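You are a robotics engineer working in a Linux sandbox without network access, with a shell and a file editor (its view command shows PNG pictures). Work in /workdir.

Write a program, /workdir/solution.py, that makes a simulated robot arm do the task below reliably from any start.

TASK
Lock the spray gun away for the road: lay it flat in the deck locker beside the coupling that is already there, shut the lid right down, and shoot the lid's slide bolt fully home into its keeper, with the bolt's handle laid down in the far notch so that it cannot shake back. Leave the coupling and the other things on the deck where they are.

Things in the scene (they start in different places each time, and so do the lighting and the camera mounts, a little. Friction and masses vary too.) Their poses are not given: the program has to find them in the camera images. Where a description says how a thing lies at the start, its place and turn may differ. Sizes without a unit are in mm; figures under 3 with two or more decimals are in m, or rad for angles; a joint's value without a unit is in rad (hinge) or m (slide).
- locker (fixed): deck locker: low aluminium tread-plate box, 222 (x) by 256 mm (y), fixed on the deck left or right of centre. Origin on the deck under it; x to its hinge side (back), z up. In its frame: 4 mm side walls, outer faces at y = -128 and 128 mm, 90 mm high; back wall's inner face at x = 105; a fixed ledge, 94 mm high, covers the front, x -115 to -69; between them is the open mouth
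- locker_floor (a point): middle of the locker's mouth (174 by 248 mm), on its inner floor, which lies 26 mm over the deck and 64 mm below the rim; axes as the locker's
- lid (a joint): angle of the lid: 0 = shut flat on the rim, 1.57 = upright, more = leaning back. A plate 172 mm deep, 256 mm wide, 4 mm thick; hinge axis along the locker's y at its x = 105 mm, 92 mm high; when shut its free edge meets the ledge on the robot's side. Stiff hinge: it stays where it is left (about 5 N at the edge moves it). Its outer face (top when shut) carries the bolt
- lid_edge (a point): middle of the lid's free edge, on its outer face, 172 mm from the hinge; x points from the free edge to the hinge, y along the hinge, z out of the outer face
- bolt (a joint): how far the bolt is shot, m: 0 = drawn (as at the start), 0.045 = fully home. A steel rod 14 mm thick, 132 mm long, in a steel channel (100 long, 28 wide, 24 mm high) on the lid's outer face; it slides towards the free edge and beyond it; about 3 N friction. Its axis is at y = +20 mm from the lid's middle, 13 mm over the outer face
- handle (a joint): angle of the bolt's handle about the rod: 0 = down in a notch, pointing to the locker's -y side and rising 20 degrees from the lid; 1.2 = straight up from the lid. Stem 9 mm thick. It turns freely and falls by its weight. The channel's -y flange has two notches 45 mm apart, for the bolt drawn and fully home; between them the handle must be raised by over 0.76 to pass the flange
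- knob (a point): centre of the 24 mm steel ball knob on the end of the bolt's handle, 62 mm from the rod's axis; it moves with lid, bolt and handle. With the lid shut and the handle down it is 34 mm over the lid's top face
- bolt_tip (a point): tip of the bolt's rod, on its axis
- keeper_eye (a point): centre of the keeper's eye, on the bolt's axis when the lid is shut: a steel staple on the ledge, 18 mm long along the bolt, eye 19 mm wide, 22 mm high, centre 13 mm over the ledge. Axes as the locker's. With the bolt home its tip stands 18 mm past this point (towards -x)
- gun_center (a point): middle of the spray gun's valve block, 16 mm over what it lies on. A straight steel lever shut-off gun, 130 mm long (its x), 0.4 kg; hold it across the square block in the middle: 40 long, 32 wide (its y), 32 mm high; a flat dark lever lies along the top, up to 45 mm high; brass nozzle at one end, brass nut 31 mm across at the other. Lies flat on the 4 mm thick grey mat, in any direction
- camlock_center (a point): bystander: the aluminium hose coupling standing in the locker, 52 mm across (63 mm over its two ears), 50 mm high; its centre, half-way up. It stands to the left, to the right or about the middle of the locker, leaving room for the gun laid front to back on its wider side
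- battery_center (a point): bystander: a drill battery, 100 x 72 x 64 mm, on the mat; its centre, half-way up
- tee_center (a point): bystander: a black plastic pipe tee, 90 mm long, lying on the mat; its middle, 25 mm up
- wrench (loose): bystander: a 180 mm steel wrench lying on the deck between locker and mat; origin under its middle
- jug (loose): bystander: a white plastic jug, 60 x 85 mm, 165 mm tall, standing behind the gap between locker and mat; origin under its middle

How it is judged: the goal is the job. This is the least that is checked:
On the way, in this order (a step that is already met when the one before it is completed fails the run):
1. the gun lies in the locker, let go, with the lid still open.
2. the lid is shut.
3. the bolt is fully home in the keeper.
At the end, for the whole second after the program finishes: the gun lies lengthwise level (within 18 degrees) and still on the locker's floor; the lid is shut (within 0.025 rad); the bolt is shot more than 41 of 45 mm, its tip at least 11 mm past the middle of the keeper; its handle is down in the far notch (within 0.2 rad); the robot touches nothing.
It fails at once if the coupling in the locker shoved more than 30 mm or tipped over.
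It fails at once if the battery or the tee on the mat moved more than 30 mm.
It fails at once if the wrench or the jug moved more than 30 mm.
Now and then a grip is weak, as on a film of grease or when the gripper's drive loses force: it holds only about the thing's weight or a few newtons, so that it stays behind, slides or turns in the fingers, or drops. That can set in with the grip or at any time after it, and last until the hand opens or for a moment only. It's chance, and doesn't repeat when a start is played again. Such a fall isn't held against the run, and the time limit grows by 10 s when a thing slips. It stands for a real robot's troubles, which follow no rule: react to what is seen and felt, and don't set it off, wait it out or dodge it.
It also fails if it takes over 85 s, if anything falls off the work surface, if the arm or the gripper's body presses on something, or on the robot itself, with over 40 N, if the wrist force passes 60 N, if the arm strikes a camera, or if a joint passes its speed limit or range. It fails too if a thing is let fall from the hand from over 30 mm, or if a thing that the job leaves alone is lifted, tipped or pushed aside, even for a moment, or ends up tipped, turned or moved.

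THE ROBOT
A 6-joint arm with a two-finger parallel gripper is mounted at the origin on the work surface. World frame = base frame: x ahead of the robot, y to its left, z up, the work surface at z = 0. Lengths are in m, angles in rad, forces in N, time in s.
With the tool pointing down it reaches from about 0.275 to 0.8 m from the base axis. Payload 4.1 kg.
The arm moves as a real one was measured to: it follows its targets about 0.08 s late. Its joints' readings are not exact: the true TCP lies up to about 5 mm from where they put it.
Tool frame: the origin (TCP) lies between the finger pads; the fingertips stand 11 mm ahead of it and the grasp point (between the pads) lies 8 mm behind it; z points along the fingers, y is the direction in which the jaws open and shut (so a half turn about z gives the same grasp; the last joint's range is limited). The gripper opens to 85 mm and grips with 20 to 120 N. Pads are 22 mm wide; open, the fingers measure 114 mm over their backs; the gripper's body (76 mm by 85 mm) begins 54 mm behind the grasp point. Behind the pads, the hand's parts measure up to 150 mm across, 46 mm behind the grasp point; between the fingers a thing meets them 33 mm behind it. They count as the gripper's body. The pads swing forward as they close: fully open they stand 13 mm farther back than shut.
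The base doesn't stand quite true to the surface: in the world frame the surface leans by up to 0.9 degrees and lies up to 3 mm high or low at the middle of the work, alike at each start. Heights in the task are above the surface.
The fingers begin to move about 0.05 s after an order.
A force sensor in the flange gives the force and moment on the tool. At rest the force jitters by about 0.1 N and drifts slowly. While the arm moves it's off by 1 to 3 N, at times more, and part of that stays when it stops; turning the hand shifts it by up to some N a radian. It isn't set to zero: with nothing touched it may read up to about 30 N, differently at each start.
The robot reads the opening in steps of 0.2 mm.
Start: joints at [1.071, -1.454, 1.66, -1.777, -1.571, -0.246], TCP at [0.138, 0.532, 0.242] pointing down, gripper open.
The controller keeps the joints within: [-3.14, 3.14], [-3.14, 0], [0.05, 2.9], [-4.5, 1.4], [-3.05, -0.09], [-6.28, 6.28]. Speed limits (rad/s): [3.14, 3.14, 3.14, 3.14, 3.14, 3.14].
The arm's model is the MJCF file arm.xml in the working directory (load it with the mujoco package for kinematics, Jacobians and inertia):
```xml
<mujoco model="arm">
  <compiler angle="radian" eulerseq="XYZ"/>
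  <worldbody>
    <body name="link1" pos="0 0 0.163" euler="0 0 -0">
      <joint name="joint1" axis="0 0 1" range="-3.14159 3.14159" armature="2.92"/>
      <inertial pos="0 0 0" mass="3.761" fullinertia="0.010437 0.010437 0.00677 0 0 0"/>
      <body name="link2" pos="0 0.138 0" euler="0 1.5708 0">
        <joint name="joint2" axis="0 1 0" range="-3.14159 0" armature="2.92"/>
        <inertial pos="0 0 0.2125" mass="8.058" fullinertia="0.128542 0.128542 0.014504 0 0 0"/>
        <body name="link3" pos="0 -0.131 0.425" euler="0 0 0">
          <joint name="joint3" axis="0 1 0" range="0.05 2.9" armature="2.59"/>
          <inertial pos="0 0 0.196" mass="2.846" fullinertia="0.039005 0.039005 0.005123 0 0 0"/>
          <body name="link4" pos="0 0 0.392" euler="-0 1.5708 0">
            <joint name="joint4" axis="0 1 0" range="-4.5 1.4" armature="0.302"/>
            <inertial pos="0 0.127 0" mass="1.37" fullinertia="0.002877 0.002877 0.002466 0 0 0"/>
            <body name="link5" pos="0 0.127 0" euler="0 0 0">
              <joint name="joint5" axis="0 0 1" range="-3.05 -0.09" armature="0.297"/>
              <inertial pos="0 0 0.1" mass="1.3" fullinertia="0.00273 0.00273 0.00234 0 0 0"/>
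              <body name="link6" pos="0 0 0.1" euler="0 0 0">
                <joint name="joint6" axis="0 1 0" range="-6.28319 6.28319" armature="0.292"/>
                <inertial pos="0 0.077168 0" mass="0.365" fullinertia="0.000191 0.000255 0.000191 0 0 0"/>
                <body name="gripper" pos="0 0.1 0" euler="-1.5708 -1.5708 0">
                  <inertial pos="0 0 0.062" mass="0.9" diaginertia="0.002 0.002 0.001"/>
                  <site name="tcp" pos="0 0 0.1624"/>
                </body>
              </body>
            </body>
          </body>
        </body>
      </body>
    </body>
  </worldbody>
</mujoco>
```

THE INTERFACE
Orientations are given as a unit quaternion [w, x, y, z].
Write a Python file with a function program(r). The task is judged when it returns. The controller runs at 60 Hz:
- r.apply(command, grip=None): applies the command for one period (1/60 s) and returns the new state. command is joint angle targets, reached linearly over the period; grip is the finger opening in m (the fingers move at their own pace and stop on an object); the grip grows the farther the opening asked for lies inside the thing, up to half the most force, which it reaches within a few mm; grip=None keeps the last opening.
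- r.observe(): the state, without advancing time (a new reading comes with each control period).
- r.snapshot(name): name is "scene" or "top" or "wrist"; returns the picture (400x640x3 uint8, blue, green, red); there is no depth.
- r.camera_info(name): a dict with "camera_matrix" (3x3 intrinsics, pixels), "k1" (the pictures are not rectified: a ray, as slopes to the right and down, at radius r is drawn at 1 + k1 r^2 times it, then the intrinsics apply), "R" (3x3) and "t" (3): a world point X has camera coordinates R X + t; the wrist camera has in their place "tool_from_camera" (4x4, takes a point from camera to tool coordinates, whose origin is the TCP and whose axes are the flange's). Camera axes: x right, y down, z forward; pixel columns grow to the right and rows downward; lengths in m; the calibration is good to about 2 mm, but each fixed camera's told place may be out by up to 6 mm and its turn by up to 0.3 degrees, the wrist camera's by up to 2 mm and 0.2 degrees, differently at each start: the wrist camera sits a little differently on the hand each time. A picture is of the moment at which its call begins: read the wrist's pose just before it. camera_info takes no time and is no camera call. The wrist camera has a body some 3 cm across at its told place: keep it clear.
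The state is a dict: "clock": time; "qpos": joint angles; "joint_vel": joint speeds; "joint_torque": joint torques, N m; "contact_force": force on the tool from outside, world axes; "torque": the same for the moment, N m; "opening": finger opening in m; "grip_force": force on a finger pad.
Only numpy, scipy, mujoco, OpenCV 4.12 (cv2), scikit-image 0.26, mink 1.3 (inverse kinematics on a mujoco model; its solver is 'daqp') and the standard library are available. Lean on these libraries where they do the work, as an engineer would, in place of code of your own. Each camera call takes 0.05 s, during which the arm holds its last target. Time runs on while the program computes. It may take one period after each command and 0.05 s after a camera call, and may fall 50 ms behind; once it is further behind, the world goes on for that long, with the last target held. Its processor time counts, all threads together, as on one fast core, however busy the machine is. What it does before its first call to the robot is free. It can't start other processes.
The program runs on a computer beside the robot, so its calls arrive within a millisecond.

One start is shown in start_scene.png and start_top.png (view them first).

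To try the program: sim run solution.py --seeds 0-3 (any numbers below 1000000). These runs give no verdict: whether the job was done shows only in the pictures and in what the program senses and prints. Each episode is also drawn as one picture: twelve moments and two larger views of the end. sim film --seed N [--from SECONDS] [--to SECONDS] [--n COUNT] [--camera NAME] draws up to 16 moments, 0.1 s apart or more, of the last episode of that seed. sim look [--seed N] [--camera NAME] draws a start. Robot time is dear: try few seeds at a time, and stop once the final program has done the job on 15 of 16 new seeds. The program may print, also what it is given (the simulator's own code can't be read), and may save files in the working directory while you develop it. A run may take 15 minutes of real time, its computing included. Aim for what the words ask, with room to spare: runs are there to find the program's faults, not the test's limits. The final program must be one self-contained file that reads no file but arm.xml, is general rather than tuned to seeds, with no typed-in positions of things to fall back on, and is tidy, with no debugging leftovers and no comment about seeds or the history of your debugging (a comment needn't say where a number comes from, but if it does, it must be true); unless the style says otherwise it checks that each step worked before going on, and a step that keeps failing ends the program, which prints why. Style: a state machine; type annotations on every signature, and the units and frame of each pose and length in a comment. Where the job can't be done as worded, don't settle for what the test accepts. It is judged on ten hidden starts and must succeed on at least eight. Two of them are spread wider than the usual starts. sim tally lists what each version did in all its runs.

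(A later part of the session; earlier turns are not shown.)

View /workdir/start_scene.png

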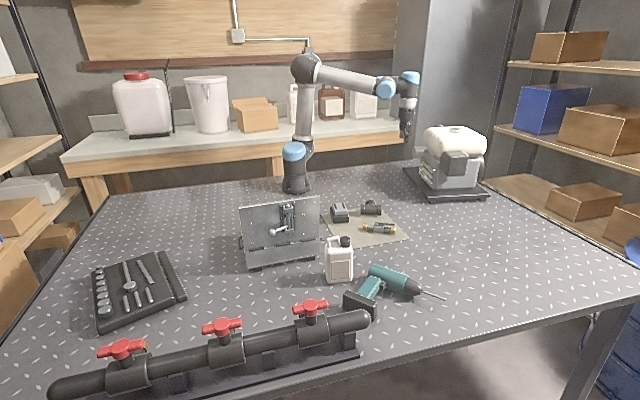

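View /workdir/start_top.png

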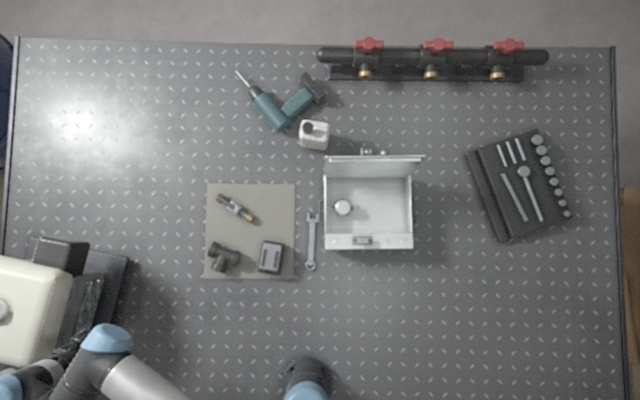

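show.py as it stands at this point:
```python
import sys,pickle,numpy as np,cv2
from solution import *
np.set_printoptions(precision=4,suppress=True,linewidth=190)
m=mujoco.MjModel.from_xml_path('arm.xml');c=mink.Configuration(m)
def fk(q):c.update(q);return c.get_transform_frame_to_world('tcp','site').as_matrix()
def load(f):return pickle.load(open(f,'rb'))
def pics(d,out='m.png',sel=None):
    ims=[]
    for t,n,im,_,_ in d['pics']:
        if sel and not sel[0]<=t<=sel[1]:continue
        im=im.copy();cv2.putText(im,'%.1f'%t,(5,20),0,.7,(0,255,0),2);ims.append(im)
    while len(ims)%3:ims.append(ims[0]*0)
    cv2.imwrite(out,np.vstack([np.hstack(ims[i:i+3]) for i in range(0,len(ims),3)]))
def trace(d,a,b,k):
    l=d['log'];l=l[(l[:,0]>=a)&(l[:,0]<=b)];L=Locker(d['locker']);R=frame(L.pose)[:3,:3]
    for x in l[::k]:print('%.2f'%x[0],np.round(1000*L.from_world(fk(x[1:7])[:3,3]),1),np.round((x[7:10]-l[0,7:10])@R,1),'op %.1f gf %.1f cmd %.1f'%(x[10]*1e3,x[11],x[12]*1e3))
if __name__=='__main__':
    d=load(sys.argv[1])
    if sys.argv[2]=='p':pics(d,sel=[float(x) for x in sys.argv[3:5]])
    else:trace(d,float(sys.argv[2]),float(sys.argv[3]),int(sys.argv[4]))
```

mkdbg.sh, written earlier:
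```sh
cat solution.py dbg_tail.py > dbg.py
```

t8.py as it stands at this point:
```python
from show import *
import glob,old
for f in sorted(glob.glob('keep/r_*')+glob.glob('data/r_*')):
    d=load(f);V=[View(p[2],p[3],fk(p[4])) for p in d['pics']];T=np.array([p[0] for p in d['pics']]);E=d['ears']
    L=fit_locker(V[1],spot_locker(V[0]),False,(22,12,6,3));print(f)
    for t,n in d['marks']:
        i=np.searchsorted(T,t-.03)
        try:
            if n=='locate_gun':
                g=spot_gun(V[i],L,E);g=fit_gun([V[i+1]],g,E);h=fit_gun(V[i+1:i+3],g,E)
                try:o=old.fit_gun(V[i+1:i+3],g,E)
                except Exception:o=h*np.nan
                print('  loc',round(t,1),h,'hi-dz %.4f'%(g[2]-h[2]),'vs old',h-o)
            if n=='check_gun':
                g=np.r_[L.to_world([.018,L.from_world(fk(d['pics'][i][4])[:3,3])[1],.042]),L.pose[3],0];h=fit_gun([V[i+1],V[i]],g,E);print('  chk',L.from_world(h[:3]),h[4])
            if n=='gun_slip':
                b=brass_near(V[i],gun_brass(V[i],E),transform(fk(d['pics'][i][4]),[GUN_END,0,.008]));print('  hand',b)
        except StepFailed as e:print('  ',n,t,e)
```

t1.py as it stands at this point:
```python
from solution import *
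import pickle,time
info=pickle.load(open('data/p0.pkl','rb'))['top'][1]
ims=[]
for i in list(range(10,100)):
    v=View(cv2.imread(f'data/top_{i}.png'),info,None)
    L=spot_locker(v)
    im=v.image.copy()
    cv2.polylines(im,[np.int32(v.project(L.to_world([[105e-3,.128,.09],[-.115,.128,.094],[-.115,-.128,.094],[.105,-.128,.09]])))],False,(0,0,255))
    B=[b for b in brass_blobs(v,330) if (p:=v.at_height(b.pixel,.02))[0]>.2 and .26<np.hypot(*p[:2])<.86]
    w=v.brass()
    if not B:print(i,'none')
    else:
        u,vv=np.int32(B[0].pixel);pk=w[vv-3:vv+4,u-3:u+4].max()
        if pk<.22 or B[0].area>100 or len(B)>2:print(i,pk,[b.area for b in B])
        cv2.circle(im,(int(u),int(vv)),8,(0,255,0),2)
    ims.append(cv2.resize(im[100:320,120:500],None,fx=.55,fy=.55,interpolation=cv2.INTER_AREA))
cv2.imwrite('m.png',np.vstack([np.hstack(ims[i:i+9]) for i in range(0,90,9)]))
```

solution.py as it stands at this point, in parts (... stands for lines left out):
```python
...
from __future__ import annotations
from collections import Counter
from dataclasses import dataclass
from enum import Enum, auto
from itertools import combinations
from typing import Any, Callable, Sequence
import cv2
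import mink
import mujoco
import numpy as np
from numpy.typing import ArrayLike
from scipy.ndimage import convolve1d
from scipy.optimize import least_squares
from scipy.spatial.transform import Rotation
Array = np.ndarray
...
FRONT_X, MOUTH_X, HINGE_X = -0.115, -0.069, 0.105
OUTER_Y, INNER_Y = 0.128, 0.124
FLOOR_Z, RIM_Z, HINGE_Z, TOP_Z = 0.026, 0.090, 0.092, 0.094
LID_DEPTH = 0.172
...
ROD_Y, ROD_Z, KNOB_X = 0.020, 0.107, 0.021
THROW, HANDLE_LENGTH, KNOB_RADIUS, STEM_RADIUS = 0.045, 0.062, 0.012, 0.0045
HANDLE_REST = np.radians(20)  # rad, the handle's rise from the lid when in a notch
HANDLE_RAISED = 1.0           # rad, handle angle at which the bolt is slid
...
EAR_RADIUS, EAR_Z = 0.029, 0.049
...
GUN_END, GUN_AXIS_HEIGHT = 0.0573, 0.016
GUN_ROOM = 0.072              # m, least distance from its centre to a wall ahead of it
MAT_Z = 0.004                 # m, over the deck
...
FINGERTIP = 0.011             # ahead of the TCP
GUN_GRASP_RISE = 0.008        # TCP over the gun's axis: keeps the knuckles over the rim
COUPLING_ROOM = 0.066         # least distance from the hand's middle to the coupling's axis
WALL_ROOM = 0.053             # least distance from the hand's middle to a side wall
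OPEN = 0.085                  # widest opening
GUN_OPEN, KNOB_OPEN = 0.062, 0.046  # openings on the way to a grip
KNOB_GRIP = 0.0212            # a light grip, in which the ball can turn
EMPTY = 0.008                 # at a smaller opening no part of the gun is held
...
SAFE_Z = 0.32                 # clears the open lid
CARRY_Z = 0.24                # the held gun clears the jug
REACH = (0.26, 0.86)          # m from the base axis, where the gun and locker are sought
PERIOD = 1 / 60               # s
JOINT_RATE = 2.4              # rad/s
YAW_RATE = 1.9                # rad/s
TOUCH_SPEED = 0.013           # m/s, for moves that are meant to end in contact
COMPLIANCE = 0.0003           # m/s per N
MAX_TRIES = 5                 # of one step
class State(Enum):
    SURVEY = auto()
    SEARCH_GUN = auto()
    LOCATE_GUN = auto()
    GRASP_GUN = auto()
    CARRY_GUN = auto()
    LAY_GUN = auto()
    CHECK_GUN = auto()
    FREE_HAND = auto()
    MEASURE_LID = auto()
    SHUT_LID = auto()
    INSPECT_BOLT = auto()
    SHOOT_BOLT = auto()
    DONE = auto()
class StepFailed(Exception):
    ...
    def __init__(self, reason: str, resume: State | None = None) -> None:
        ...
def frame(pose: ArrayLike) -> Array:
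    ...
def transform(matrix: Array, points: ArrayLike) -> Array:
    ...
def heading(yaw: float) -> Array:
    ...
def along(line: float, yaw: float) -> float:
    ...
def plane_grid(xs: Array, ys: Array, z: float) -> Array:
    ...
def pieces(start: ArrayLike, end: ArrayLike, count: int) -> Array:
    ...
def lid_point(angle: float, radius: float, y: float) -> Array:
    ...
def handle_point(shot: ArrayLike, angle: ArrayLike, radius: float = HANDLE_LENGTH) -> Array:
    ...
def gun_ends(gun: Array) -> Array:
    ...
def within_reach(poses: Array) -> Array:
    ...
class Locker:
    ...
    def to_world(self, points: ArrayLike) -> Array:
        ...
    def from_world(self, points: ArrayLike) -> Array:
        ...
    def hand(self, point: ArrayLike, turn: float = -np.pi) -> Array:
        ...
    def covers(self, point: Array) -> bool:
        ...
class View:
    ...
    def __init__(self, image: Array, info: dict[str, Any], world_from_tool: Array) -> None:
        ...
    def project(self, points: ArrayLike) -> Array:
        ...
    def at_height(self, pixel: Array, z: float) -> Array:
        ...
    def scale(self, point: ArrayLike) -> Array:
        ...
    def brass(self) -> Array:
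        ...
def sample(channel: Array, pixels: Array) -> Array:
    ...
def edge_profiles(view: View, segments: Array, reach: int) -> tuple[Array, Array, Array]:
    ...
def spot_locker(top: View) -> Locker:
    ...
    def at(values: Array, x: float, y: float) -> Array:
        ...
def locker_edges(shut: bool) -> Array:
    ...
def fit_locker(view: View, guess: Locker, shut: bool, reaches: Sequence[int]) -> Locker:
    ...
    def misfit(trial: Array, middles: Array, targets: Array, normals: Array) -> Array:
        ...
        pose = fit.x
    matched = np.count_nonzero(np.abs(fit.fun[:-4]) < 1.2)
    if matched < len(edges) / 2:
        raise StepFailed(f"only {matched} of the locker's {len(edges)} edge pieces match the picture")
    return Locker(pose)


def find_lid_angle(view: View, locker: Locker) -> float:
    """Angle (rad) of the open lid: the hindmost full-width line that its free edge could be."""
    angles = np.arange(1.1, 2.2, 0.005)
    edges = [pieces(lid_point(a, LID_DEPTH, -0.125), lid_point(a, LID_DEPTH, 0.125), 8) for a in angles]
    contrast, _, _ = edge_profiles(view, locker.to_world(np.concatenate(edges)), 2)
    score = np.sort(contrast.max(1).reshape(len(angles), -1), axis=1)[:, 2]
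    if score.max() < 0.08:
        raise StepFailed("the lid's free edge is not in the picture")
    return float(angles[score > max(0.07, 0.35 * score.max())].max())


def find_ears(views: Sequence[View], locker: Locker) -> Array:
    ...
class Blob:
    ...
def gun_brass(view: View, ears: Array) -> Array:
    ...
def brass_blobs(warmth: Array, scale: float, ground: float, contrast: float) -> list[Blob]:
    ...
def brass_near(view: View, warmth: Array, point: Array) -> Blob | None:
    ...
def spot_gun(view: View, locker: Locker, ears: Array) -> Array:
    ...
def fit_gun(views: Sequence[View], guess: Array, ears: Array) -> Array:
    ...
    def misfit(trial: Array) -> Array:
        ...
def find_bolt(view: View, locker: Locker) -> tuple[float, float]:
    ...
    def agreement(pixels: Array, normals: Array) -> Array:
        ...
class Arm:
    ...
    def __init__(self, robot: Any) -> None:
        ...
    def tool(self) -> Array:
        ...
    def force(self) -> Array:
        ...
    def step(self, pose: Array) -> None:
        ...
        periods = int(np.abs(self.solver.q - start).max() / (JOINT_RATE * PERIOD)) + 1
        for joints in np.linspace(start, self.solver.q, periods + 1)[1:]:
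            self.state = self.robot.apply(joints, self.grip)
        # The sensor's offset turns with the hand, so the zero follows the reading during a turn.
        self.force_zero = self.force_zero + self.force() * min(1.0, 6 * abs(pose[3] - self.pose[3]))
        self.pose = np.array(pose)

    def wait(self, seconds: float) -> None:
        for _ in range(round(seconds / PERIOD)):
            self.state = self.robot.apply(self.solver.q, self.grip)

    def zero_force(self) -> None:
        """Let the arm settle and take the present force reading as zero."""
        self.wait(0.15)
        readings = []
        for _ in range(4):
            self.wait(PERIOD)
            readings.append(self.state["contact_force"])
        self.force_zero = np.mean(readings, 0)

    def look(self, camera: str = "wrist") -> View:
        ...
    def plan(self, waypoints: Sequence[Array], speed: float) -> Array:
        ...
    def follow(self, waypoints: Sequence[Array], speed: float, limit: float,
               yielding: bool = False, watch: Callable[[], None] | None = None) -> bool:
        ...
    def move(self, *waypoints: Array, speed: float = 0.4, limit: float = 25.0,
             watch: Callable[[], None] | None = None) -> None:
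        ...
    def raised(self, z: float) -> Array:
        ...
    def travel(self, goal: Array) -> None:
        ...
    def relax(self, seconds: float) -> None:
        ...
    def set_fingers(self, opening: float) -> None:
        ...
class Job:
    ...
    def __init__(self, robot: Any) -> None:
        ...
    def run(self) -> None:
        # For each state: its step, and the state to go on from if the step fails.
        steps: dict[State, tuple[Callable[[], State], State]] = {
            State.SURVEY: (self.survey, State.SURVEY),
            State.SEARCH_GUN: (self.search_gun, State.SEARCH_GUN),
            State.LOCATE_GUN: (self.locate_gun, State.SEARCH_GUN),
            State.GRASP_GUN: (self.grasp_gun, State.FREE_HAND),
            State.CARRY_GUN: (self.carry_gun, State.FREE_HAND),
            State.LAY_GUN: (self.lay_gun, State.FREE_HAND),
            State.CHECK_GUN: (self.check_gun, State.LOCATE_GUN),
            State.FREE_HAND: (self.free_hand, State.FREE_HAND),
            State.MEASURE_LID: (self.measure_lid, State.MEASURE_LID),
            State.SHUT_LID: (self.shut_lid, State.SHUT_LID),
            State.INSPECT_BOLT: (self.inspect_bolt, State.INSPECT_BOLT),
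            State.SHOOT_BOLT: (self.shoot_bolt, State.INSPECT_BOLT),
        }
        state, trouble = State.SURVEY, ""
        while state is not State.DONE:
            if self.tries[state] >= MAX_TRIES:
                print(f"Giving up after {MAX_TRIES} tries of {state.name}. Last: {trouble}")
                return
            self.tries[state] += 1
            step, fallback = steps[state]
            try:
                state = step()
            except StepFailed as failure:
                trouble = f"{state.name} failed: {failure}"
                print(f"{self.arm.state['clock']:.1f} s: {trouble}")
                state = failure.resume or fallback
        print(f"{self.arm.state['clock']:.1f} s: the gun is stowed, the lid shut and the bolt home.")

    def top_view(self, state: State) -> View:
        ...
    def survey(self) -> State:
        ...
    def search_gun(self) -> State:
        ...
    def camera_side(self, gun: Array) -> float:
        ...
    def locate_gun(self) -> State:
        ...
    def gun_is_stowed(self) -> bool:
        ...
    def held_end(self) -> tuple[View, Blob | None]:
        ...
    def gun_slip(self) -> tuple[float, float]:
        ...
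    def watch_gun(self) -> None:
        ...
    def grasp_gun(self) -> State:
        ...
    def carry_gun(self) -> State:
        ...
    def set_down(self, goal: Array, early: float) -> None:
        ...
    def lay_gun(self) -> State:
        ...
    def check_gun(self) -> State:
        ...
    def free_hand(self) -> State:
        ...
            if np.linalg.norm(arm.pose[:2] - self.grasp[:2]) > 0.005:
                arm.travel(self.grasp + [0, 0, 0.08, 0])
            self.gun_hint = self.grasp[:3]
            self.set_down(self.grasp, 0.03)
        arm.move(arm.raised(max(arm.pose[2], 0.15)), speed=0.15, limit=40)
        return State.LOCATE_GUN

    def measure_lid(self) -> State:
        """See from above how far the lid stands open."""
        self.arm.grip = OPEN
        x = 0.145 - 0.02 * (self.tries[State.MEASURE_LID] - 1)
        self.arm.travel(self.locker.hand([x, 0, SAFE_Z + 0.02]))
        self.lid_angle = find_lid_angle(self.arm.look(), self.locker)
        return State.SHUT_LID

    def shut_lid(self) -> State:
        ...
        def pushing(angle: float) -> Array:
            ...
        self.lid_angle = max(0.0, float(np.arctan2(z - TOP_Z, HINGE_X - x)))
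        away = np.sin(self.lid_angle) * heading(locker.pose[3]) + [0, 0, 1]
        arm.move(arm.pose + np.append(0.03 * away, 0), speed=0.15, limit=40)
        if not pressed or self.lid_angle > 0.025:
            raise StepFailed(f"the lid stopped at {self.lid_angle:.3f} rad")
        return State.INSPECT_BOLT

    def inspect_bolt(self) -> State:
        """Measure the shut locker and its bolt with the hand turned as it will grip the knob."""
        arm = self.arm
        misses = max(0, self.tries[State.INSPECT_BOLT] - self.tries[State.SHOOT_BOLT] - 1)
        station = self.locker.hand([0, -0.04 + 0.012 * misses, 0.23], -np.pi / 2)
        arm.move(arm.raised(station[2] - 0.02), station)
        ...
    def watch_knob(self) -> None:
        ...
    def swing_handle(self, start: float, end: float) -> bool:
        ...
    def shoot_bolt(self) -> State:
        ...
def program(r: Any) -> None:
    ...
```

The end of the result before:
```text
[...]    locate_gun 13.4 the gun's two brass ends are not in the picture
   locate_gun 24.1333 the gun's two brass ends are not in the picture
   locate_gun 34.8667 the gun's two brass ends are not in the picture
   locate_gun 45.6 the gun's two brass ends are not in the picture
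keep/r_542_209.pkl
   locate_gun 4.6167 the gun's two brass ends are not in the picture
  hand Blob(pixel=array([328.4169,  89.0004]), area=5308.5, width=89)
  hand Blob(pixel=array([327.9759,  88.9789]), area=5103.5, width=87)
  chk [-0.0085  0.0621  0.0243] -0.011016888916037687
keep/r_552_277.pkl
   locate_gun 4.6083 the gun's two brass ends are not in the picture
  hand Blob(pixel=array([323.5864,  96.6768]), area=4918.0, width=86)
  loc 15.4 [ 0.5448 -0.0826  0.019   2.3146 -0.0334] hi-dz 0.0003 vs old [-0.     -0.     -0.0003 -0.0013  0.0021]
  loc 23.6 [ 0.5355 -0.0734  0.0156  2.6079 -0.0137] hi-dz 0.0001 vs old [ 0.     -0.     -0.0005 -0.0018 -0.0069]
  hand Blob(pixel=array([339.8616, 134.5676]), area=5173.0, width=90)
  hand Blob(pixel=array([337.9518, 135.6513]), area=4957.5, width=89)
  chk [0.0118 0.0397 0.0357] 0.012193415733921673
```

```bash
cd /workdir; sed -i 's/T,t-.03/T,t+.1/' t8.py; python t8.py | grep -v hand; cat > t9.py <<'E'
from show import *
import glob,solution,sys
cap={}
def tr(fr,ev,arg):
    if fr.f_code.co_name in('fit_locker','find_bolt','find_ears','find_lid_angle'):
        def loc(fr,ev,arg):
            if ev=='return':cap.update(fr.f_locals)
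            return loc
        return loc
for f in sorted(glob.glob(sys.argv[1]+'/r_*')):
    d=load(f);V=[View(p[2],p[3],fk(p[4])) for p in d['pics']];T=np.array([p[0] for p in d['pics']])
    R=spot_locker(V[0]);sys.settrace(tr)
    L=fit_locker(V[1],R,False,(22,12,6,3));o=[f,(L.pose-R.pose).round(3),cap['matched']];find_ears(V[1:3],L);o+=['ears %.2f'%cap['strength']]
    for t,n in d['marks']:
        i=np.searchsorted(T,t+.1)
        if n=='measure_lid':find_lid_angle(V[i],L);o+=['lid %.2f'%cap['score'].max()]
        if n=='inspect_bolt':
            L2=fit_locker(V[i],L,True,(12,6,3));b=find_bolt(V[i],L2);S=cap['ball']+.3*cap['stem'];far=(abs(cap['shots']-b[0])>.008)|(abs(cap['angles']-b[1])>.25)
            o+=[cap['matched'],'ball %.2f sum %.2f rival %.2f'%(cap['ball'][cap['best']],S.max(),S[far].max())]
    sys.settrace(None);print(*o)
E
python t9.py keep
```

```text
keep/r_417_-288.pkl
  loc 4.5 [0.4289 0.2042 0.0179 2.1534 0.0138] hi-dz 0.0001 vs old [ 0.0001 -0.0001 -0.0007 -0.0018 -0.0091]
  loc 14.9 [ 0.3055 -0.0606  0.0221 -1.6159 -0.0191] hi-dz -0.0002 vs old [-0.      0.      0.0001  0.0002 -0.0003]
  chk [0.024  0.0499 0.0374] -0.021926730203721795
keep/r_420_-288.pkl
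  loc 4.5 [0.4289 0.2042 0.0179 2.1536 0.0148] hi-dz 0.0002 vs old [ 0.     -0.      0.0002 -0.0016 -0.0005]
  loc 14.9 [0.4589 0.0414 0.0211 2.9376 0.0299] hi-dz -0.0003 vs old [-0.0001 -0.0001  0.0014 -0.0021  0.0132]
  chk [0.0333 0.0445 0.034 ] 0.011517490080182526
  loc 33.1 [ 0.4513 -0.2419  0.0429 -3.1165  0.0102] hi-dz -0.0008 vs old [ 0.0002 -0.     -0.0008 -0.0011 -0.0071]
  loc 43.7 [ 0.4514 -0.2459  0.0426 -3.1165  0.0105] hi-dz -0.0009 vs old [ 0.0001 -0.     -0.0007 -0.0004 -0.0049]
  loc 54.5 [ 0.4515 -0.2499  0.0432 -3.1147  0.018 ] hi-dz -0.0011 vs old [-0.      0.      0.0003 -0.0005  0.0091]
keep/r_496_245.pkl
  loc 4.7 [ 0.403  -0.1497  0.0207  2.1081 -0.0455] hi-dz -0.0022 vs old [-0.      0.0002 -0.0006  0.0008  0.0067]
  loc 16.1 [ 0.5207  0.2566  0.034  -2.89    0.0099] hi-dz -0.0007 vs old [ 0.0002  0.0012  0.0004 -0.0155  0.0223]
keep/r_539_-190.pkl
  loc 4.6 [ 0.5876  0.0524  0.0195 -2.2404  0.0316] hi-dz 0.0018 vs old [nan nan nan nan nan]
  loc 13.4 [ 0.5876  0.0524  0.0192 -2.2395  0.0338] hi-dz 0.0019 vs old [nan nan nan nan nan]
  loc 24.1 [ 0.5875  0.0524  0.0185 -2.2384  0.0245] hi-dz 0.0016 vs old [nan nan nan nan nan]
  loc 34.9 [ 0.5876  0.0525  0.0183 -2.2384  0.022 ] hi-dz 0.0015 vs old [nan nan nan nan nan]
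  loc 45.6 [ 0.5875  0.0524  0.0181 -2.2391  0.0271] hi-dz 0.0018 vs old [nan nan nan nan nan]
keep/r_542_209.pkl
  loc 4.6 [ 0.546  -0.268   0.0208 -2.4884  0.0162] hi-dz -0.0013 vs old [ 0.0003  0.0002 -0.0021 -0.0005 -0.0256]
  chk [-0.0085  0.0621  0.0243] -0.011016888916037687
keep/r_552_277.pkl
  loc 4.6 [ 0.5701 -0.2655  0.0239  2.1593 -0.0308] hi-dz -0.0025 vs old [-0.     -0.0001  0.      0.0005 -0.0105]
  loc 15.4 [ 0.5448 -0.0826  0.019   2.3146 -0.0334] hi-dz 0.0003 vs old [-0.     -0.     -0.0003 -0.0013  0.0021]
  loc 23.6 [ 0.5355 -0.0734  0.0156  2.6079 -0.0137] hi-dz 0.0001 vs old [ 0.     -0.     -0.0005 -0.0018 -0.0069]
  chk [0.0118 0.0397 0.0357] 0.012193415733921673
keep/r_417_-288.pkl [ 0.002 -0.003  0.007 -0.012] 33 ears 0.27 lid 0.26 29 ball 0.53 sum 0.70 rival 0.39 29 ball 0.62 sum 0.76 rival 0.40
keep/r_420_-288.pkl [ 0.002 -0.003  0.007 -0.011] 34 ears 0.27
keep/r_496_245.pkl [-0.002 -0.004 -0.001 -0.003] 34 ears 0.30 lid 0.44 29 ball 0.63 sum 0.77 rival 0.45 32 ball 0.73 sum 0.83 rival 0.45
keep/r_539_-190.pkl [ 0.003 -0.001  0.004  0.02 ] 33 ears 0.22
keep/r_542_209.pkl [-0.003 -0.007  0.001  0.012] 34 ears 0.27 lid 0.41 30 ball 0.75 sum 0.83 rival 0.42 32 ball 0.72 sum 0.76 rival 0.50
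keep/r_552_277.pkl [ 0.014 -0.001  0.     0.006] 34 ears 0.26 lid 0.36 30 ball 0.79 sum 0.77 rival 0.35 32 ball 0.75 sum 0.74 rival 0.45
```

```bash
cd /workdir; awk 'length>120{print FILENAME": "FNR": "length}' solution.py; python -m pyflakes solution.py 2>&1|head; sed -n 1,100p solution.py; sed -n '/^# -* the job/,$p' solution.py
```

```text
solution.py:24:1: 'scipy.spatial.transform.Rotation' imported but unused
"""Stow the spray gun in the deck locker, shut the lid and shoot its bolt.

Units: lengths in m, angles in rad, forces in N, times in s, picture measures in px.
Frames: "world" is the robot's base frame. "Locker" has its origin on the deck under the
locker, x towards the hinge and z up. "Tool" has its origin at the TCP.
The hand always points down, so a "hand pose" is [x, y, z, yaw]: the TCP in the world, and
the world heading of the tool's x axis, which is the side that carries the wrist camera.
"""
from __future__ import annotations

from collections import Counter
from dataclasses import dataclass
from enum import Enum, auto
from itertools import combinations
from typing import Any, Callable, Sequence

import cv2
import mink
import mujoco
import numpy as np
from numpy.typing import ArrayLike
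from scipy.ndimage import convolve1d
from scipy.optimize import least_squares
from scipy.spatial.transform import Rotation

Array = np.ndarray

# Locker: m, locker frame.
FRONT_X, MOUTH_X, HINGE_X = -0.115, -0.069, 0.105
OUTER_Y, INNER_Y = 0.128, 0.124
FLOOR_Z, RIM_Z, HINGE_Z, TOP_Z = 0.026, 0.090, 0.092, 0.094
LID_DEPTH = 0.172
# Bolt: m, locker frame, lid shut. KNOB_X is for the bolt drawn.
ROD_Y, ROD_Z, KNOB_X = 0.020, 0.107, 0.021
THROW, HANDLE_LENGTH, KNOB_RADIUS, STEM_RADIUS = 0.045, 0.062, 0.012, 0.0045
HANDLE_REST = np.radians(20)  # rad, the handle's rise from the lid when in a notch
HANDLE_RAISED = 1.0           # rad, handle angle at which the bolt is slid
# Coupling's brass ears: m, from the coupling's axis, and height in the locker frame.
EAR_RADIUS, EAR_Z = 0.029, 0.049
# Gun: m, from its centre to the middle of either brass end as seen from above, and to what it lies on.
GUN_END, GUN_AXIS_HEIGHT = 0.0573, 0.016
GUN_ROOM = 0.072              # m, least distance from its centre to a wall ahead of it
MAT_Z = 0.004                 # m, over the deck
# Hand: m.
FINGERTIP = 0.011             # ahead of the TCP
GUN_GRASP_RISE = 0.008        # TCP over the gun's axis: keeps the knuckles over the rim
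COUPLING_ROOM = 0.066         # least distance from the hand's middle to the coupling's axis
WALL_ROOM = 0.053             # least distance from the hand's middle to a side wall
OPEN = 0.085                  # widest opening
GUN_OPEN, KNOB_OPEN = 0.062, 0.046  # openings on the way to a grip
KNOB_GRIP = 0.0212            # a light grip, in which the ball can turn
EMPTY = 0.008                 # at a smaller opening no part of the gun is held
# TCP heights: m, world.
SAFE_Z = 0.32                 # clears the open lid
CARRY_Z = 0.24                # the held gun clears the jug
REACH = (0.26, 0.86)          # m from the base axis, where the gun and locker are sought

PERIOD = 1 / 60               # s
JOINT_RATE = 2.4              # rad/s
YAW_RATE = 1.9                # rad/s
TOUCH_SPEED = 0.013           # m/s, for moves that are meant to end in contact
COMPLIANCE = 0.0003           # m/s per N
MAX_TRIES = 5                 # of one step


class State(Enum):
    SURVEY = auto()
    SEARCH_GUN = auto()
    LOCATE_GUN = auto()
    GRASP_GUN = auto()
    CARRY_GUN = auto()
    LAY_GUN = auto()
    CHECK_GUN = auto()
    FREE_HAND = auto()
    MEASURE_LID = auto()
    SHUT_LID = auto()
    INSPECT_BOLT = auto()
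    SHOOT_BOLT = auto()
    DONE = auto()


class StepFailed(Exception):
    """A step's check did not pass; resume, if given, replaces the step's usual fallback state."""

    def __init__(self, reason: str, resume: State | None = None) -> None:
        super().__init__(reason)
        self.resume = resume


# ---------------------------------------------------------------- geometry

def frame(pose: ArrayLike) -> Array:
    """4x4 transform of an upright frame [x, y, z (m), yaw (rad)] into its parent."""
    x, y, z, yaw = pose
    cos, sin = np.cos(yaw), np.sin(yaw)
    return np.array([[cos, -sin, 0, x], [sin, cos, 0, y], [0, 0, 1, z], [0, 0, 0, 1]])


def transform(matrix: Array, points: ArrayLike) -> Array:
    """Points (..., 3; m) taken through a 4x4 transform."""
# ---------------------------------------------------------------- the job

class Job:
    """The state machine: each step returns the next state, or raises StepFailed."""

    locker: Locker
    ears: Array                # (2, 3) m, world: the coupling's ears
    berth: Array               # m, locker: where the gun's centre is to lie
    gun_hint: Array            # m, world: where to look for the gun
    gun: Array                 # [x, y, z (m, world), yaw, pitch (rad)] of the gun where it lies
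    grasp: Array               # hand pose in which the gun was gripped
    gripped_end: Blob          # the gun's end under the wrist camera, as it looked then
    lid_angle: float           # rad
    bolt: tuple[float, float]  # shot (m) and handle angle (rad)

    def __init__(self, robot: Any) -> None:
        self.arm = Arm(robot)
        self.park = self.arm.raised(SAFE_Z)  # hand pose out of the top camera's way
        self.top = self.arm.look("top")
        self.tries: Counter[State] = Counter()

    def run(self) -> None:
        # For each state: its step, and the state to go on from if the step fails.
        steps: dict[State, tuple[Callable[[], State], State]] = {
            State.SURVEY: (self.survey, State.SURVEY),
            State.SEARCH_GUN: (self.search_gun, State.SEARCH_GUN),
            State.LOCATE_GUN: (self.locate_gun, State.SEARCH_GUN),
            State.GRASP_GUN: (self.grasp_gun, State.FREE_HAND),
            State.CARRY_GUN: (self.carry_gun, State.FREE_HAND),
            State.LAY_GUN: (self.lay_gun, State.FREE_HAND),
            State.CHECK_GUN: (self.check_gun, State.LOCATE_GUN),
            State.FREE_HAND: (self.free_hand, State.FREE_HAND),
            State.MEASURE_LID: (self.measure_lid, State.MEASURE_LID),
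            State.SHUT_LID: (self.shut_lid, State.SHUT_LID),
            State.INSPECT_BOLT: (self.inspect_bolt, State.INSPECT_BOLT),
            State.SHOOT_BOLT: (self.shoot_bolt, State.INSPECT_BOLT),
        }
        state, trouble = State.SURVEY, ""
        while state is not State.DONE:
            if self.tries[state] >= MAX_TRIES:
                print(f"Giving up after {MAX_TRIES} tries of {state.name}. Last: {trouble}")
                return
            self.tries[state] += 1
            step, fallback = steps[state]
            try:
                state = step()
            except StepFailed as failure:
                trouble = f"{state.name} failed: {failure}"
                print(f"{self.arm.state['clock']:.1f} s: {trouble}")
                state = failure.resume or fallback
        print(f"{self.arm.state['clock']:.1f} s: the gun is stowed, the lid shut and the bolt home.")

    def top_view(self, state: State) -> View:
        """The top camera's picture: that of the start for a state's first try, else a new one."""
        if self.tries[state] > 1:
            self.arm.travel(self.park)
            self.top = self.arm.look("top")
        return self.top

    def survey(self) -> State:
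        """Measure the locker and the coupling, and choose the gun's berth."""
        arm = self.arm
        rough = spot_locker(self.top_view(State.SURVEY))
        arm.travel(rough.hand([-0.02, 0, SAFE_Z]))
        front = arm.look()
        self.locker = fit_locker(front, rough, shut=False, reaches=(22, 12, 6, 3))
        arm.move(self.locker.hand([0.07, 0, SAFE_Z]))
        ears = find_ears([front, arm.look()], self.locker)
        self.ears = self.locker.to_world(ears)
        coupling_x, coupling_y, _ = ears.mean(0)
        farthest = INNER_Y - WALL_ROOM
        y = -np.copysign(1, coupling_y) * min((COUPLING_ROOM - abs(coupling_y) + farthest) / 2, farthest)
        # Standing off the coupling lengthwise too leaves the fingers more room.
        middle = (MOUTH_X + HINGE_X) / 2
        self.berth = np.array([middle - np.copysign(0.006, coupling_x - middle), y, FLOOR_Z + GUN_AXIS_HEIGHT])
        return State.SEARCH_GUN

    def search_gun(self) -> State:
        """Find brass within reach in the top camera's picture; later tries take the patches in turn."""
        top = self.top_view(State.SEARCH_GUN)
        blobs = brass_blobs(gun_brass(top, self.ears), float(top.scale(self.locker.pose[:3])), 0.04, 0.23)
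        points = [top.at_height(blob.pixel, MAT_Z + GUN_AXIS_HEIGHT) for blob in blobs]
        points = [point for point in points if point[0] > 0.2 and REACH[0] < np.hypot(*point[:2]) < REACH[1]]
        if not points:
            raise StepFailed("the top camera shows no gun within reach")
        self.gun_hint = points[max(0, self.tries[State.SEARCH_GUN] - 2) % len(points)]
        return State.LOCATE_GUN

    def camera_side(self, gun: Array) -> float:
        """Hand yaw (rad, world) that keeps the wrist camera from the lid and the jug at a gun pose."""
        if self.locker.covers(gun[:3]):
            return float(self.locker.pose[3] - np.pi)
        return float(-np.pi - np.copysign(0.6, self.locker.from_world(gun[:3])[1]))

    def locate_gun(self) -> State:
        """Look over the hinted place, then measure the gun from two heights in line with it."""
        arm, locker = self.arm, self.locker
        arm.grip = GUN_OPEN
        arm.travel(np.array([*self.gun_hint[:2], SAFE_Z, -np.pi]))
        spotted = spot_gun(arm.look(), locker, self.ears)
        yaw = along(spotted[3], self.camera_side(spotted))
        arm.move(np.array([*(spotted[:3] - 0.03 * heading(yaw))[:2], SAFE_Z, yaw]))
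        high = arm.look()
        rough = fit_gun([high], spotted, self.ears)
        x, y, z = locker.from_world([*rough[:2], max(rough[2], spotted[2])])
        if locker.covers(rough[:3]):
            x = min(x, 0.0)  # clear of the lid
        height = 0.11 + 0.035 * (self.tries[State.SEARCH_GUN] - 1)  # m: a new search gets a new view
        station = np.append(locker.to_world([x, y, z + height]), along(rough[3], yaw))
        arm.move(np.array([*station[:2], SAFE_Z - 0.02, station[3]]), station)
        self.gun = fit_gun([high, arm.look()], rough, self.ears)
        self.gun_hint = self.gun[:3]
        return State.MEASURE_LID if self.gun_is_stowed() else State.GRASP_GUN

    def gun_is_stowed(self) -> bool:
        """Whether both ends of the gun, as last measured, lie on the locker's floor."""
        ends = gun_ends(self.gun)
        heights = self.locker.from_world(ends)[:, 2] - FLOOR_Z - GUN_AXIS_HEIGHT
        return all(self.locker.covers(end) for end in ends) and heights.max() < 0.020 and abs(self.gun[4]) < 0.22

    def held_end(self) -> tuple[View, Blob | None]:
        """A wrist picture and in it the end of the held gun that lies under the camera."""
        view = self.arm.look()
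        end = transform(self.arm.tool(), [GUN_END, 0, GUN_GRASP_RISE])
        return view, brass_near(view, gun_brass(view, self.ears), end)

    def gun_slip(self) -> tuple[float, float]:
        """How far (m) the gun is off centre towards the camera's side, and its end has risen or sunk."""
        view, end = self.held_end()
        if end is None:
            return 0.0, GUN_END
        tool, eye = self.arm.tool(), view.world_from_camera[:3, 3]
        centre = tool[:3, 3] - [0, 0, GUN_GRASP_RISE]
        before, now = (view.at_height(blob.pixel, centre[2]) for blob in (self.gripped_end, end))
        # The end's apparent width gives its distance from the camera.
        now = eye + (now - eye) * self.gripped_end.width * view.scale(now) / (end.width * view.scale(before))
        return float(np.linalg.norm(now - centre) - GUN_END), float(abs(now[2] - before[2]))

    def watch_gun(self) -> None:
        """Fail as soon as the fingers close on nothing."""
        if self.arm.state["opening"] < EMPTY:
            self.gun_hint = self.arm.tool()[:3, 3]
            raise StepFailed("the gun slipped out of the fingers")

    def grasp_gun(self) -> State:
        """Grip the gun across its block, and see that it comes along when lifted."""
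        arm = self.arm
        self.grasp = np.append(self.gun[:3] + [0, 0, GUN_GRASP_RISE], along(self.gun[3], arm.pose[3]))
        arm.move(self.grasp + [0, 0, 0.10, 0], self.grasp + [0, 0, 0.045, 0], speed=0.2)
        arm.zero_force()
        arm.move(self.grasp, speed=0.045, limit=8)
        arm.set_fingers(0.0)
        width = arm.state["opening"]
        _, end = self.held_end()
        if end is None or not 0.027 < width < 0.050:
            raise StepFailed(f"the fingers, {1000 * width:.0f} mm apart, do not hold the gun by its block")
        self.gripped_end = end
        arm.move(self.grasp + [0, 0, 0.025, 0], speed=0.08, watch=self.watch_gun)
        slide, sag = self.gun_slip()
        if abs(slide) > 0.010 or sag > 0.015 or arm.state["opening"] < 0.027:
            raise StepFailed("the gun slid or turned in the fingers as it was lifted")
        return State.CARRY_GUN

    def carry_gun(self) -> State:
        """Bring the gun over its berth, passing in front of the open lid."""
        arm, locker = self.arm, self.locker
        x, y, _ = locker.from_world(arm.pose[:3])
        entry_x, entry_z = -0.03, 0.20           # m, locker: clear of the lid and over the keeper
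        aside = np.copysign(OUTER_Y + 0.10, y)   # m, locker: clear of the lid's side
        if locker.covers(arm.pose[:3]):
            route = [arm.raised(entry_z - 0.04)]
        else:
            route = [arm.raised(CARRY_Z)]
            if x > 0 and abs(y) < abs(aside):
                route.append(np.append(locker.to_world([x, aside, CARRY_Z]), arm.pose[3]))
            if x > 0:
                route.append(locker.hand([entry_x, aside, CARRY_Z - 0.02]))
        arm.move(*route, locker.hand([entry_x, self.berth[1], entry_z]), speed=0.3, watch=self.watch_gun)
        return State.LAY_GUN

    def set_down(self, goal: Array, early: float) -> None:
        """Lower the gun towards a hand pose until it is borne, up to early (m) above it, and let go."""
        arm = self.arm
        arm.zero_force()
        careful = np.append(goal[:2], [min(goal[2] + early, arm.pose[2]), goal[3]])
        if not arm.follow([careful], 0.05, 8, watch=self.watch_gun):
            arm.follow([goal - [0, 0, 0.008, 0]], TOUCH_SPEED, 7, watch=self.watch_gun)
        width = arm.state["opening"]
        if arm.pose[2] > goal[2] + 0.010 and width > 0.027:
            # The gun hangs askew: in a loosened grip it levels as the hand goes on down.
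            arm.set_fingers(width + 0.001)
            arm.follow([goal + [0, 0, 0.004, 0]], 0.02, 15)
        arm.set_fingers(width + 0.009)

    def lay_gun(self) -> State:
        """Lay the gun in its berth, allowing for any slip on the way, and rise."""
        arm, locker = self.arm, self.locker
        self.gun_hint = locker.to_world(self.berth)
        slide, sag = self.gun_slip()
        # The allowance stays within the room that the gun has lengthwise in the mouth.
        x = np.clip(self.berth[0] + slide, MOUTH_X + GUN_ROOM, HINGE_X - GUN_ROOM)
        goal = locker.hand([x, self.berth[1], self.berth[2] + GUN_GRASP_RISE])
        early = 0.008 + sag + GUN_END * abs(np.sin(self.gun[4]))
        arm.move(goal + [0, 0, 0.125, 0], goal + [0, 0, max(0.065, early), 0], speed=0.15, watch=self.watch_gun)
        self.set_down(goal, early)
        arm.move(goal + [0, 0, 0.04, 0], goal + [0, 0, 0.10, 0], speed=0.15)
        return State.CHECK_GUN

    def check_gun(self) -> State:
        """See from two heights that the gun lies flat on the locker's floor."""
        arm, locker = self.arm, self.locker
        arm.set_fingers(GUN_OPEN)
        low = arm.look()
        arm.move(*(locker.hand([x, self.berth[1], z]) for x, z in ((-0.01, 0.20), (-0.01, SAFE_Z), (0.05, SAFE_Z))))
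        expected = np.array([*locker.to_world(self.berth), locker.pose[3], 0.0])
        self.gun = fit_gun([arm.look(), low], expected, self.ears)
        if not self.gun_is_stowed():
            raise StepFailed("the gun does not lie flat on the locker's floor")
        return State.MEASURE_LID

    def free_hand(self) -> State:
        """Put a gun that is still held back where it was taken from, and draw the hand clear."""
        arm = self.arm
        arm.wait(0.3)
        if arm.grip < EMPTY < arm.state["opening"]:
            if np.linalg.norm(arm.pose[:2] - self.grasp[:2]) > 0.005:
                arm.travel(self.grasp + [0, 0, 0.08, 0])
            self.gun_hint = self.grasp[:3]
            self.set_down(self.grasp, 0.03)
        arm.move(arm.raised(max(arm.pose[2], 0.15)), speed=0.15, limit=40)
        return State.LOCATE_GUN

    def measure_lid(self) -> State:
        """See from above how far the lid stands open."""
        self.arm.grip = OPEN
        x = 0.145 - 0.02 * (self.tries[State.MEASURE_LID] - 1)
        self.arm.travel(self.locker.hand([x, 0, SAFE_Z + 0.02]))
        self.lid_angle = find_lid_angle(self.arm.look(), self.locker)
        return State.SHUT_LID

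    def shut_lid(self) -> State:
        """Push the lid over with the closed fingertips and press it down on the rim."""
        arm, locker = self.arm, self.locker
        radius = LID_DEPTH - 0.022  # m from the hinge, where the fingertips push
        y = min((0.08, -0.09), key=lambda side: np.hypot(*locker.to_world([HINGE_X, side, 0])[:2]))

        def pushing(angle: float) -> Array:
            """Hand pose whose fingers touch the lid's outer face at a lid angle (rad)."""
            # The pad's front edge does the pushing, or its flank where the lid leans back.
            back = 0.011 * min(1, 3 * angle) + 0.022 * max(0, angle - np.pi / 2)
            return locker.hand(lid_point(angle, radius, y) + [back, 0, FINGERTIP])

        arm.grip = 0.0
        start = self.lid_angle + 0.13
        arm.travel(pushing(start) + [0, 0, 0.045, 0])
        arm.move(pushing(start), speed=0.1, limit=12)
        arm.zero_force()
        blocked = arm.follow([pushing(angle) for angle in np.linspace(start, 0.06, 40)], 0.11, 22)
        pressed = not blocked and arm.follow([pushing(0.0), pushing(0.0) - [0, 0, 0.008, 0]], TOUCH_SPEED, 16)
        x, _, z = locker.from_world(arm.tool()[:3, 3]) - [0, 0, FINGERTIP]
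        self.lid_angle = max(0.0, float(np.arctan2(z - TOP_Z, HINGE_X - x)))
        away = np.sin(self.lid_angle) * heading(locker.pose[3]) + [0, 0, 1]
        arm.move(arm.pose + np.append(0.03 * away, 0), speed=0.15, limit=40)
        if not pressed or self.lid_angle > 0.025:
            raise StepFailed(f"the lid stopped at {self.lid_angle:.3f} rad")
        return State.INSPECT_BOLT

    def inspect_bolt(self) -> State:
        """Measure the shut locker and its bolt with the hand turned as it will grip the knob."""
        arm = self.arm
        misses = max(0, self.tries[State.INSPECT_BOLT] - self.tries[State.SHOOT_BOLT] - 1)
        station = self.locker.hand([0, -0.04 + 0.012 * misses, 0.23], -np.pi / 2)
        arm.move(arm.raised(station[2] - 0.02), station)
        arm.set_fingers(OPEN)
        view = arm.look()
        self.locker = fit_locker(view, self.locker, shut=True, reaches=(12, 6, 3))
        self.bolt = shot, angle = find_bolt(view, self.locker)
        if shot > THROW - 0.003 and angle < 0.18:
            return State.DONE
        if self.tries[State.SHOOT_BOLT]:
            raise StepFailed(f"the bolt is shot {1000 * shot:.0f} mm with its handle at {angle:.2f} rad",
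                             resume=State.SHOOT_BOLT)
        return State.SHOOT_BOLT

    def watch_knob(self) -> None:
        """Fail as soon as the fingers have closed to their order and feel nothing."""
        if self.arm.state["opening"] < KNOB_GRIP + 0.0005 and self.arm.state["grip_force"] < 1:
            raise StepFailed("the knob is not in the fingers")

    def swing_handle(self, start: float, end: float) -> bool:
        """Turn the gripped handle between two angles (rad); return True if something stopped it."""
        arc = self.locker.to_world(handle_point(0, np.linspace(start, end, 12)))
        waypoints = self.arm.pose + np.c_[arc - arc[0], np.zeros(len(arc))]
        return self.arm.follow(list(waypoints), 0.04, 18, yielding=True, watch=self.watch_knob)

    def shoot_bolt(self) -> State:
        """Grip the knob with the jaws along the rod, raise it, slide the bolt home and lay it down."""
        arm = self.arm
        shot, angle = self.bolt
        grasp = self.locker.hand(handle_point(shot, angle) - [0, 0, 0.003], -np.pi / 2)
        forward = np.append(-heading(self.locker.pose[3]), 0)
        arm.grip = KNOB_OPEN
        try:
            arm.move(grasp + [0, 0, 0.06, 0], grasp + [0, 0, 0.032, 0], speed=0.25)
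            arm.move(grasp, speed=0.05, limit=10)
            arm.zero_force()
            for opening in np.linspace(0.032, KNOB_GRIP, 30):
                arm.grip = opening
                arm.relax(PERIOD)
            arm.relax(0.3)
            if self.swing_handle(angle, HANDLE_RAISED):
                raise StepFailed("the handle will not rise")
            home = arm.pose + (THROW - shot) * forward
            blocked = THROW - shot > 0.006 and arm.follow([home - 0.006 * forward], 0.04, 14,
                                                          yielding=True, watch=self.watch_knob)
            if not blocked:
                arm.follow([arm.pose + 0.012 * forward], 0.01, 12, yielding=True, watch=self.watch_knob)
            short = (home - arm.pose) @ forward
            if short > 0.004:
                raise StepFailed(f"the bolt stopped {1000 * short:.0f} mm short of home", resume=State.SHUT_LID)
            arm.relax(0.2)
            if self.swing_handle(HANDLE_RAISED, 0.06):
                raise StepFailed("the handle will not go down into the notch")
        finally:
            arm.set_fingers(KNOB_OPEN)
            arm.move(arm.pose + [0, 0, 0.03, 0], speed=0.2)
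        return State.INSPECT_BOLT


def program(r: Any) -> None:
    Job(r).run()
```

```bash
cd /workdir; python - <<'E'
s=open('solution.py').read()
def rep(a,b):
    global s
    assert s.count(a)==1,a
    s=s.replace(a,b)
rep("from scipy.spatial.transform import Rotation\n","")
rep('''that carries the wrist camera.
"""''','''that carries the wrist camera.
Points given to Locker.hand and Locker.to_world are in m in the locker frame; offsets added
to a hand pose are in m in the world.
"""''')
rep("""abs(np.sin(self.gun[4]))
        arm.move(goal + [0, 0, 0.125, 0], goal + [0, 0, max(0.065, early), 0], speed=0.15, watch=self.watch_gun)
""","""abs(np.sin(self.gun[4]))  # m: how much too soon it may touch
        arm.move(goal + [0, 0, min(0.09 + early, 0.15), 0], goal + [0, 0, max(0.065, early), 0],
                 speed=0.15, watch=self.watch_gun)
""")
rep("arm.move(goal + [0, 0, 0.04, 0], goal + [0, 0, 0.10, 0], speed=0.15)","arm.move(arm.raised(max(goal[2] + 0.10, arm.pose[2])), speed=0.15)")
rep('''        """Let the arm settle and take the present''','''        """Let the arm settle and take the present''')
rep('''    def wait(self, seconds: float) -> None:
''','''    def wait(self, seconds: float) -> None:
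        """Hold the last order for a time (s)."""
''')
open('solution.py','w').write(s)
E
python -m pyflakes solution.py; sed -i 's/brass_blobs(v,330)/brass_blobs(v.brass(),330,.04,.23)/' t1.py; python t1.py; sh mkdbg.sh; sim run dbg.py --seeds 106 | grep -v drawn; sim run solution.py --seeds 200-203
```

```text
71 0.2155676 [39.0]
seed 106: ran (43.43 s, 0.12 s of it while the program computed)
  peaks (forces smoothed over 0.04 s; joint_speed as a share of its limit): {'wrist_N': 15.7, 'joint_speed': 0.66}
  printed:
    4.6 survey (array([ 0.5397, -0.1902,  0.0044, -0.0151]), array([ 0.022, -0.062]), array([0.012 , 0.0375]))
    8.9 locate_gun [ 0.5873  0.0505  0.0235 -2.2399 -0.0216]
    12.4 gun_slip [-0.0006  0.    ]
    12.4 grasp_gun (0.030429, 61)
    15.3 carry_gun 
    15.6 gun_slip [-0.0009  0.0018]
    20.2 lay_gun 
    22.0 check_gun (array([0.0122, 0.038 , 0.0404]), array([0.0031, 0.0015]))
    23.0 measure_lid 1.73
    29.2 shut_lid 0.0
    31.7 inspect_bolt [0.0002 0.04  ]
    40.7 shoot_bolt 
    42.1 inspect_bolt [0.045 0.04 ]
    42.1 s: the gun is stowed, the lid shut and the bolt home.
    data/r_538_-191.pkl
1 run
seed 200: ran (43.85 s, 0.28 s of it while the program computed)
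  peaks (forces smoothed over 0.04 s; joint_speed as a share of its limit): {'wrist_N': 16.63, 'joint_speed': 0.61}
  printed:
    42.5 s: the gun is stowed, the lid shut and the bolt home.
seed 201: ran (42.55 s, 0.13 s of it while the program computed)
  peaks (forces smoothed over 0.04 s; joint_speed as a share of its limit): {'wrist_N': 19.34, 'joint_speed': 0.57}
  printed:
    41.2 s: the gun is stowed, the lid shut and the bolt home.
seed 202: ran (44.65 s, 0.17 s of it while the program computed)
  peaks (forces smoothed over 0.04 s; joint_speed as a share of its limit): {'wrist_N': 17.93, 'joint_speed': 0.57}
  printed:
    43.3 s: the gun is stowed, the lid shut and the bolt home.
seed 203: ran (54.93 s, 0.25 s of it while the program computed)
  peaks (forces smoothed over 0.04 s; joint_speed as a share of its limit): {'wrist_N': 16.34, 'joint_speed': 0.74}
  printed:
    12.9 s: GRASP_GUN failed: the gun slid or turned in the fingers as it was lifted
    53.6 s: the gun is stowed, the lid shut and the bolt home.
seed 200 drawn, picture: /workdir/pics/film_31_200.png
seed 201 drawn, picture: /workdir/pics/film_31_201.png
seed 202 drawn, picture: /workdir/pics/film_31_202.png
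seed 203 drawn, picture: /workdir/pics/film_31_203.png
4 run
```

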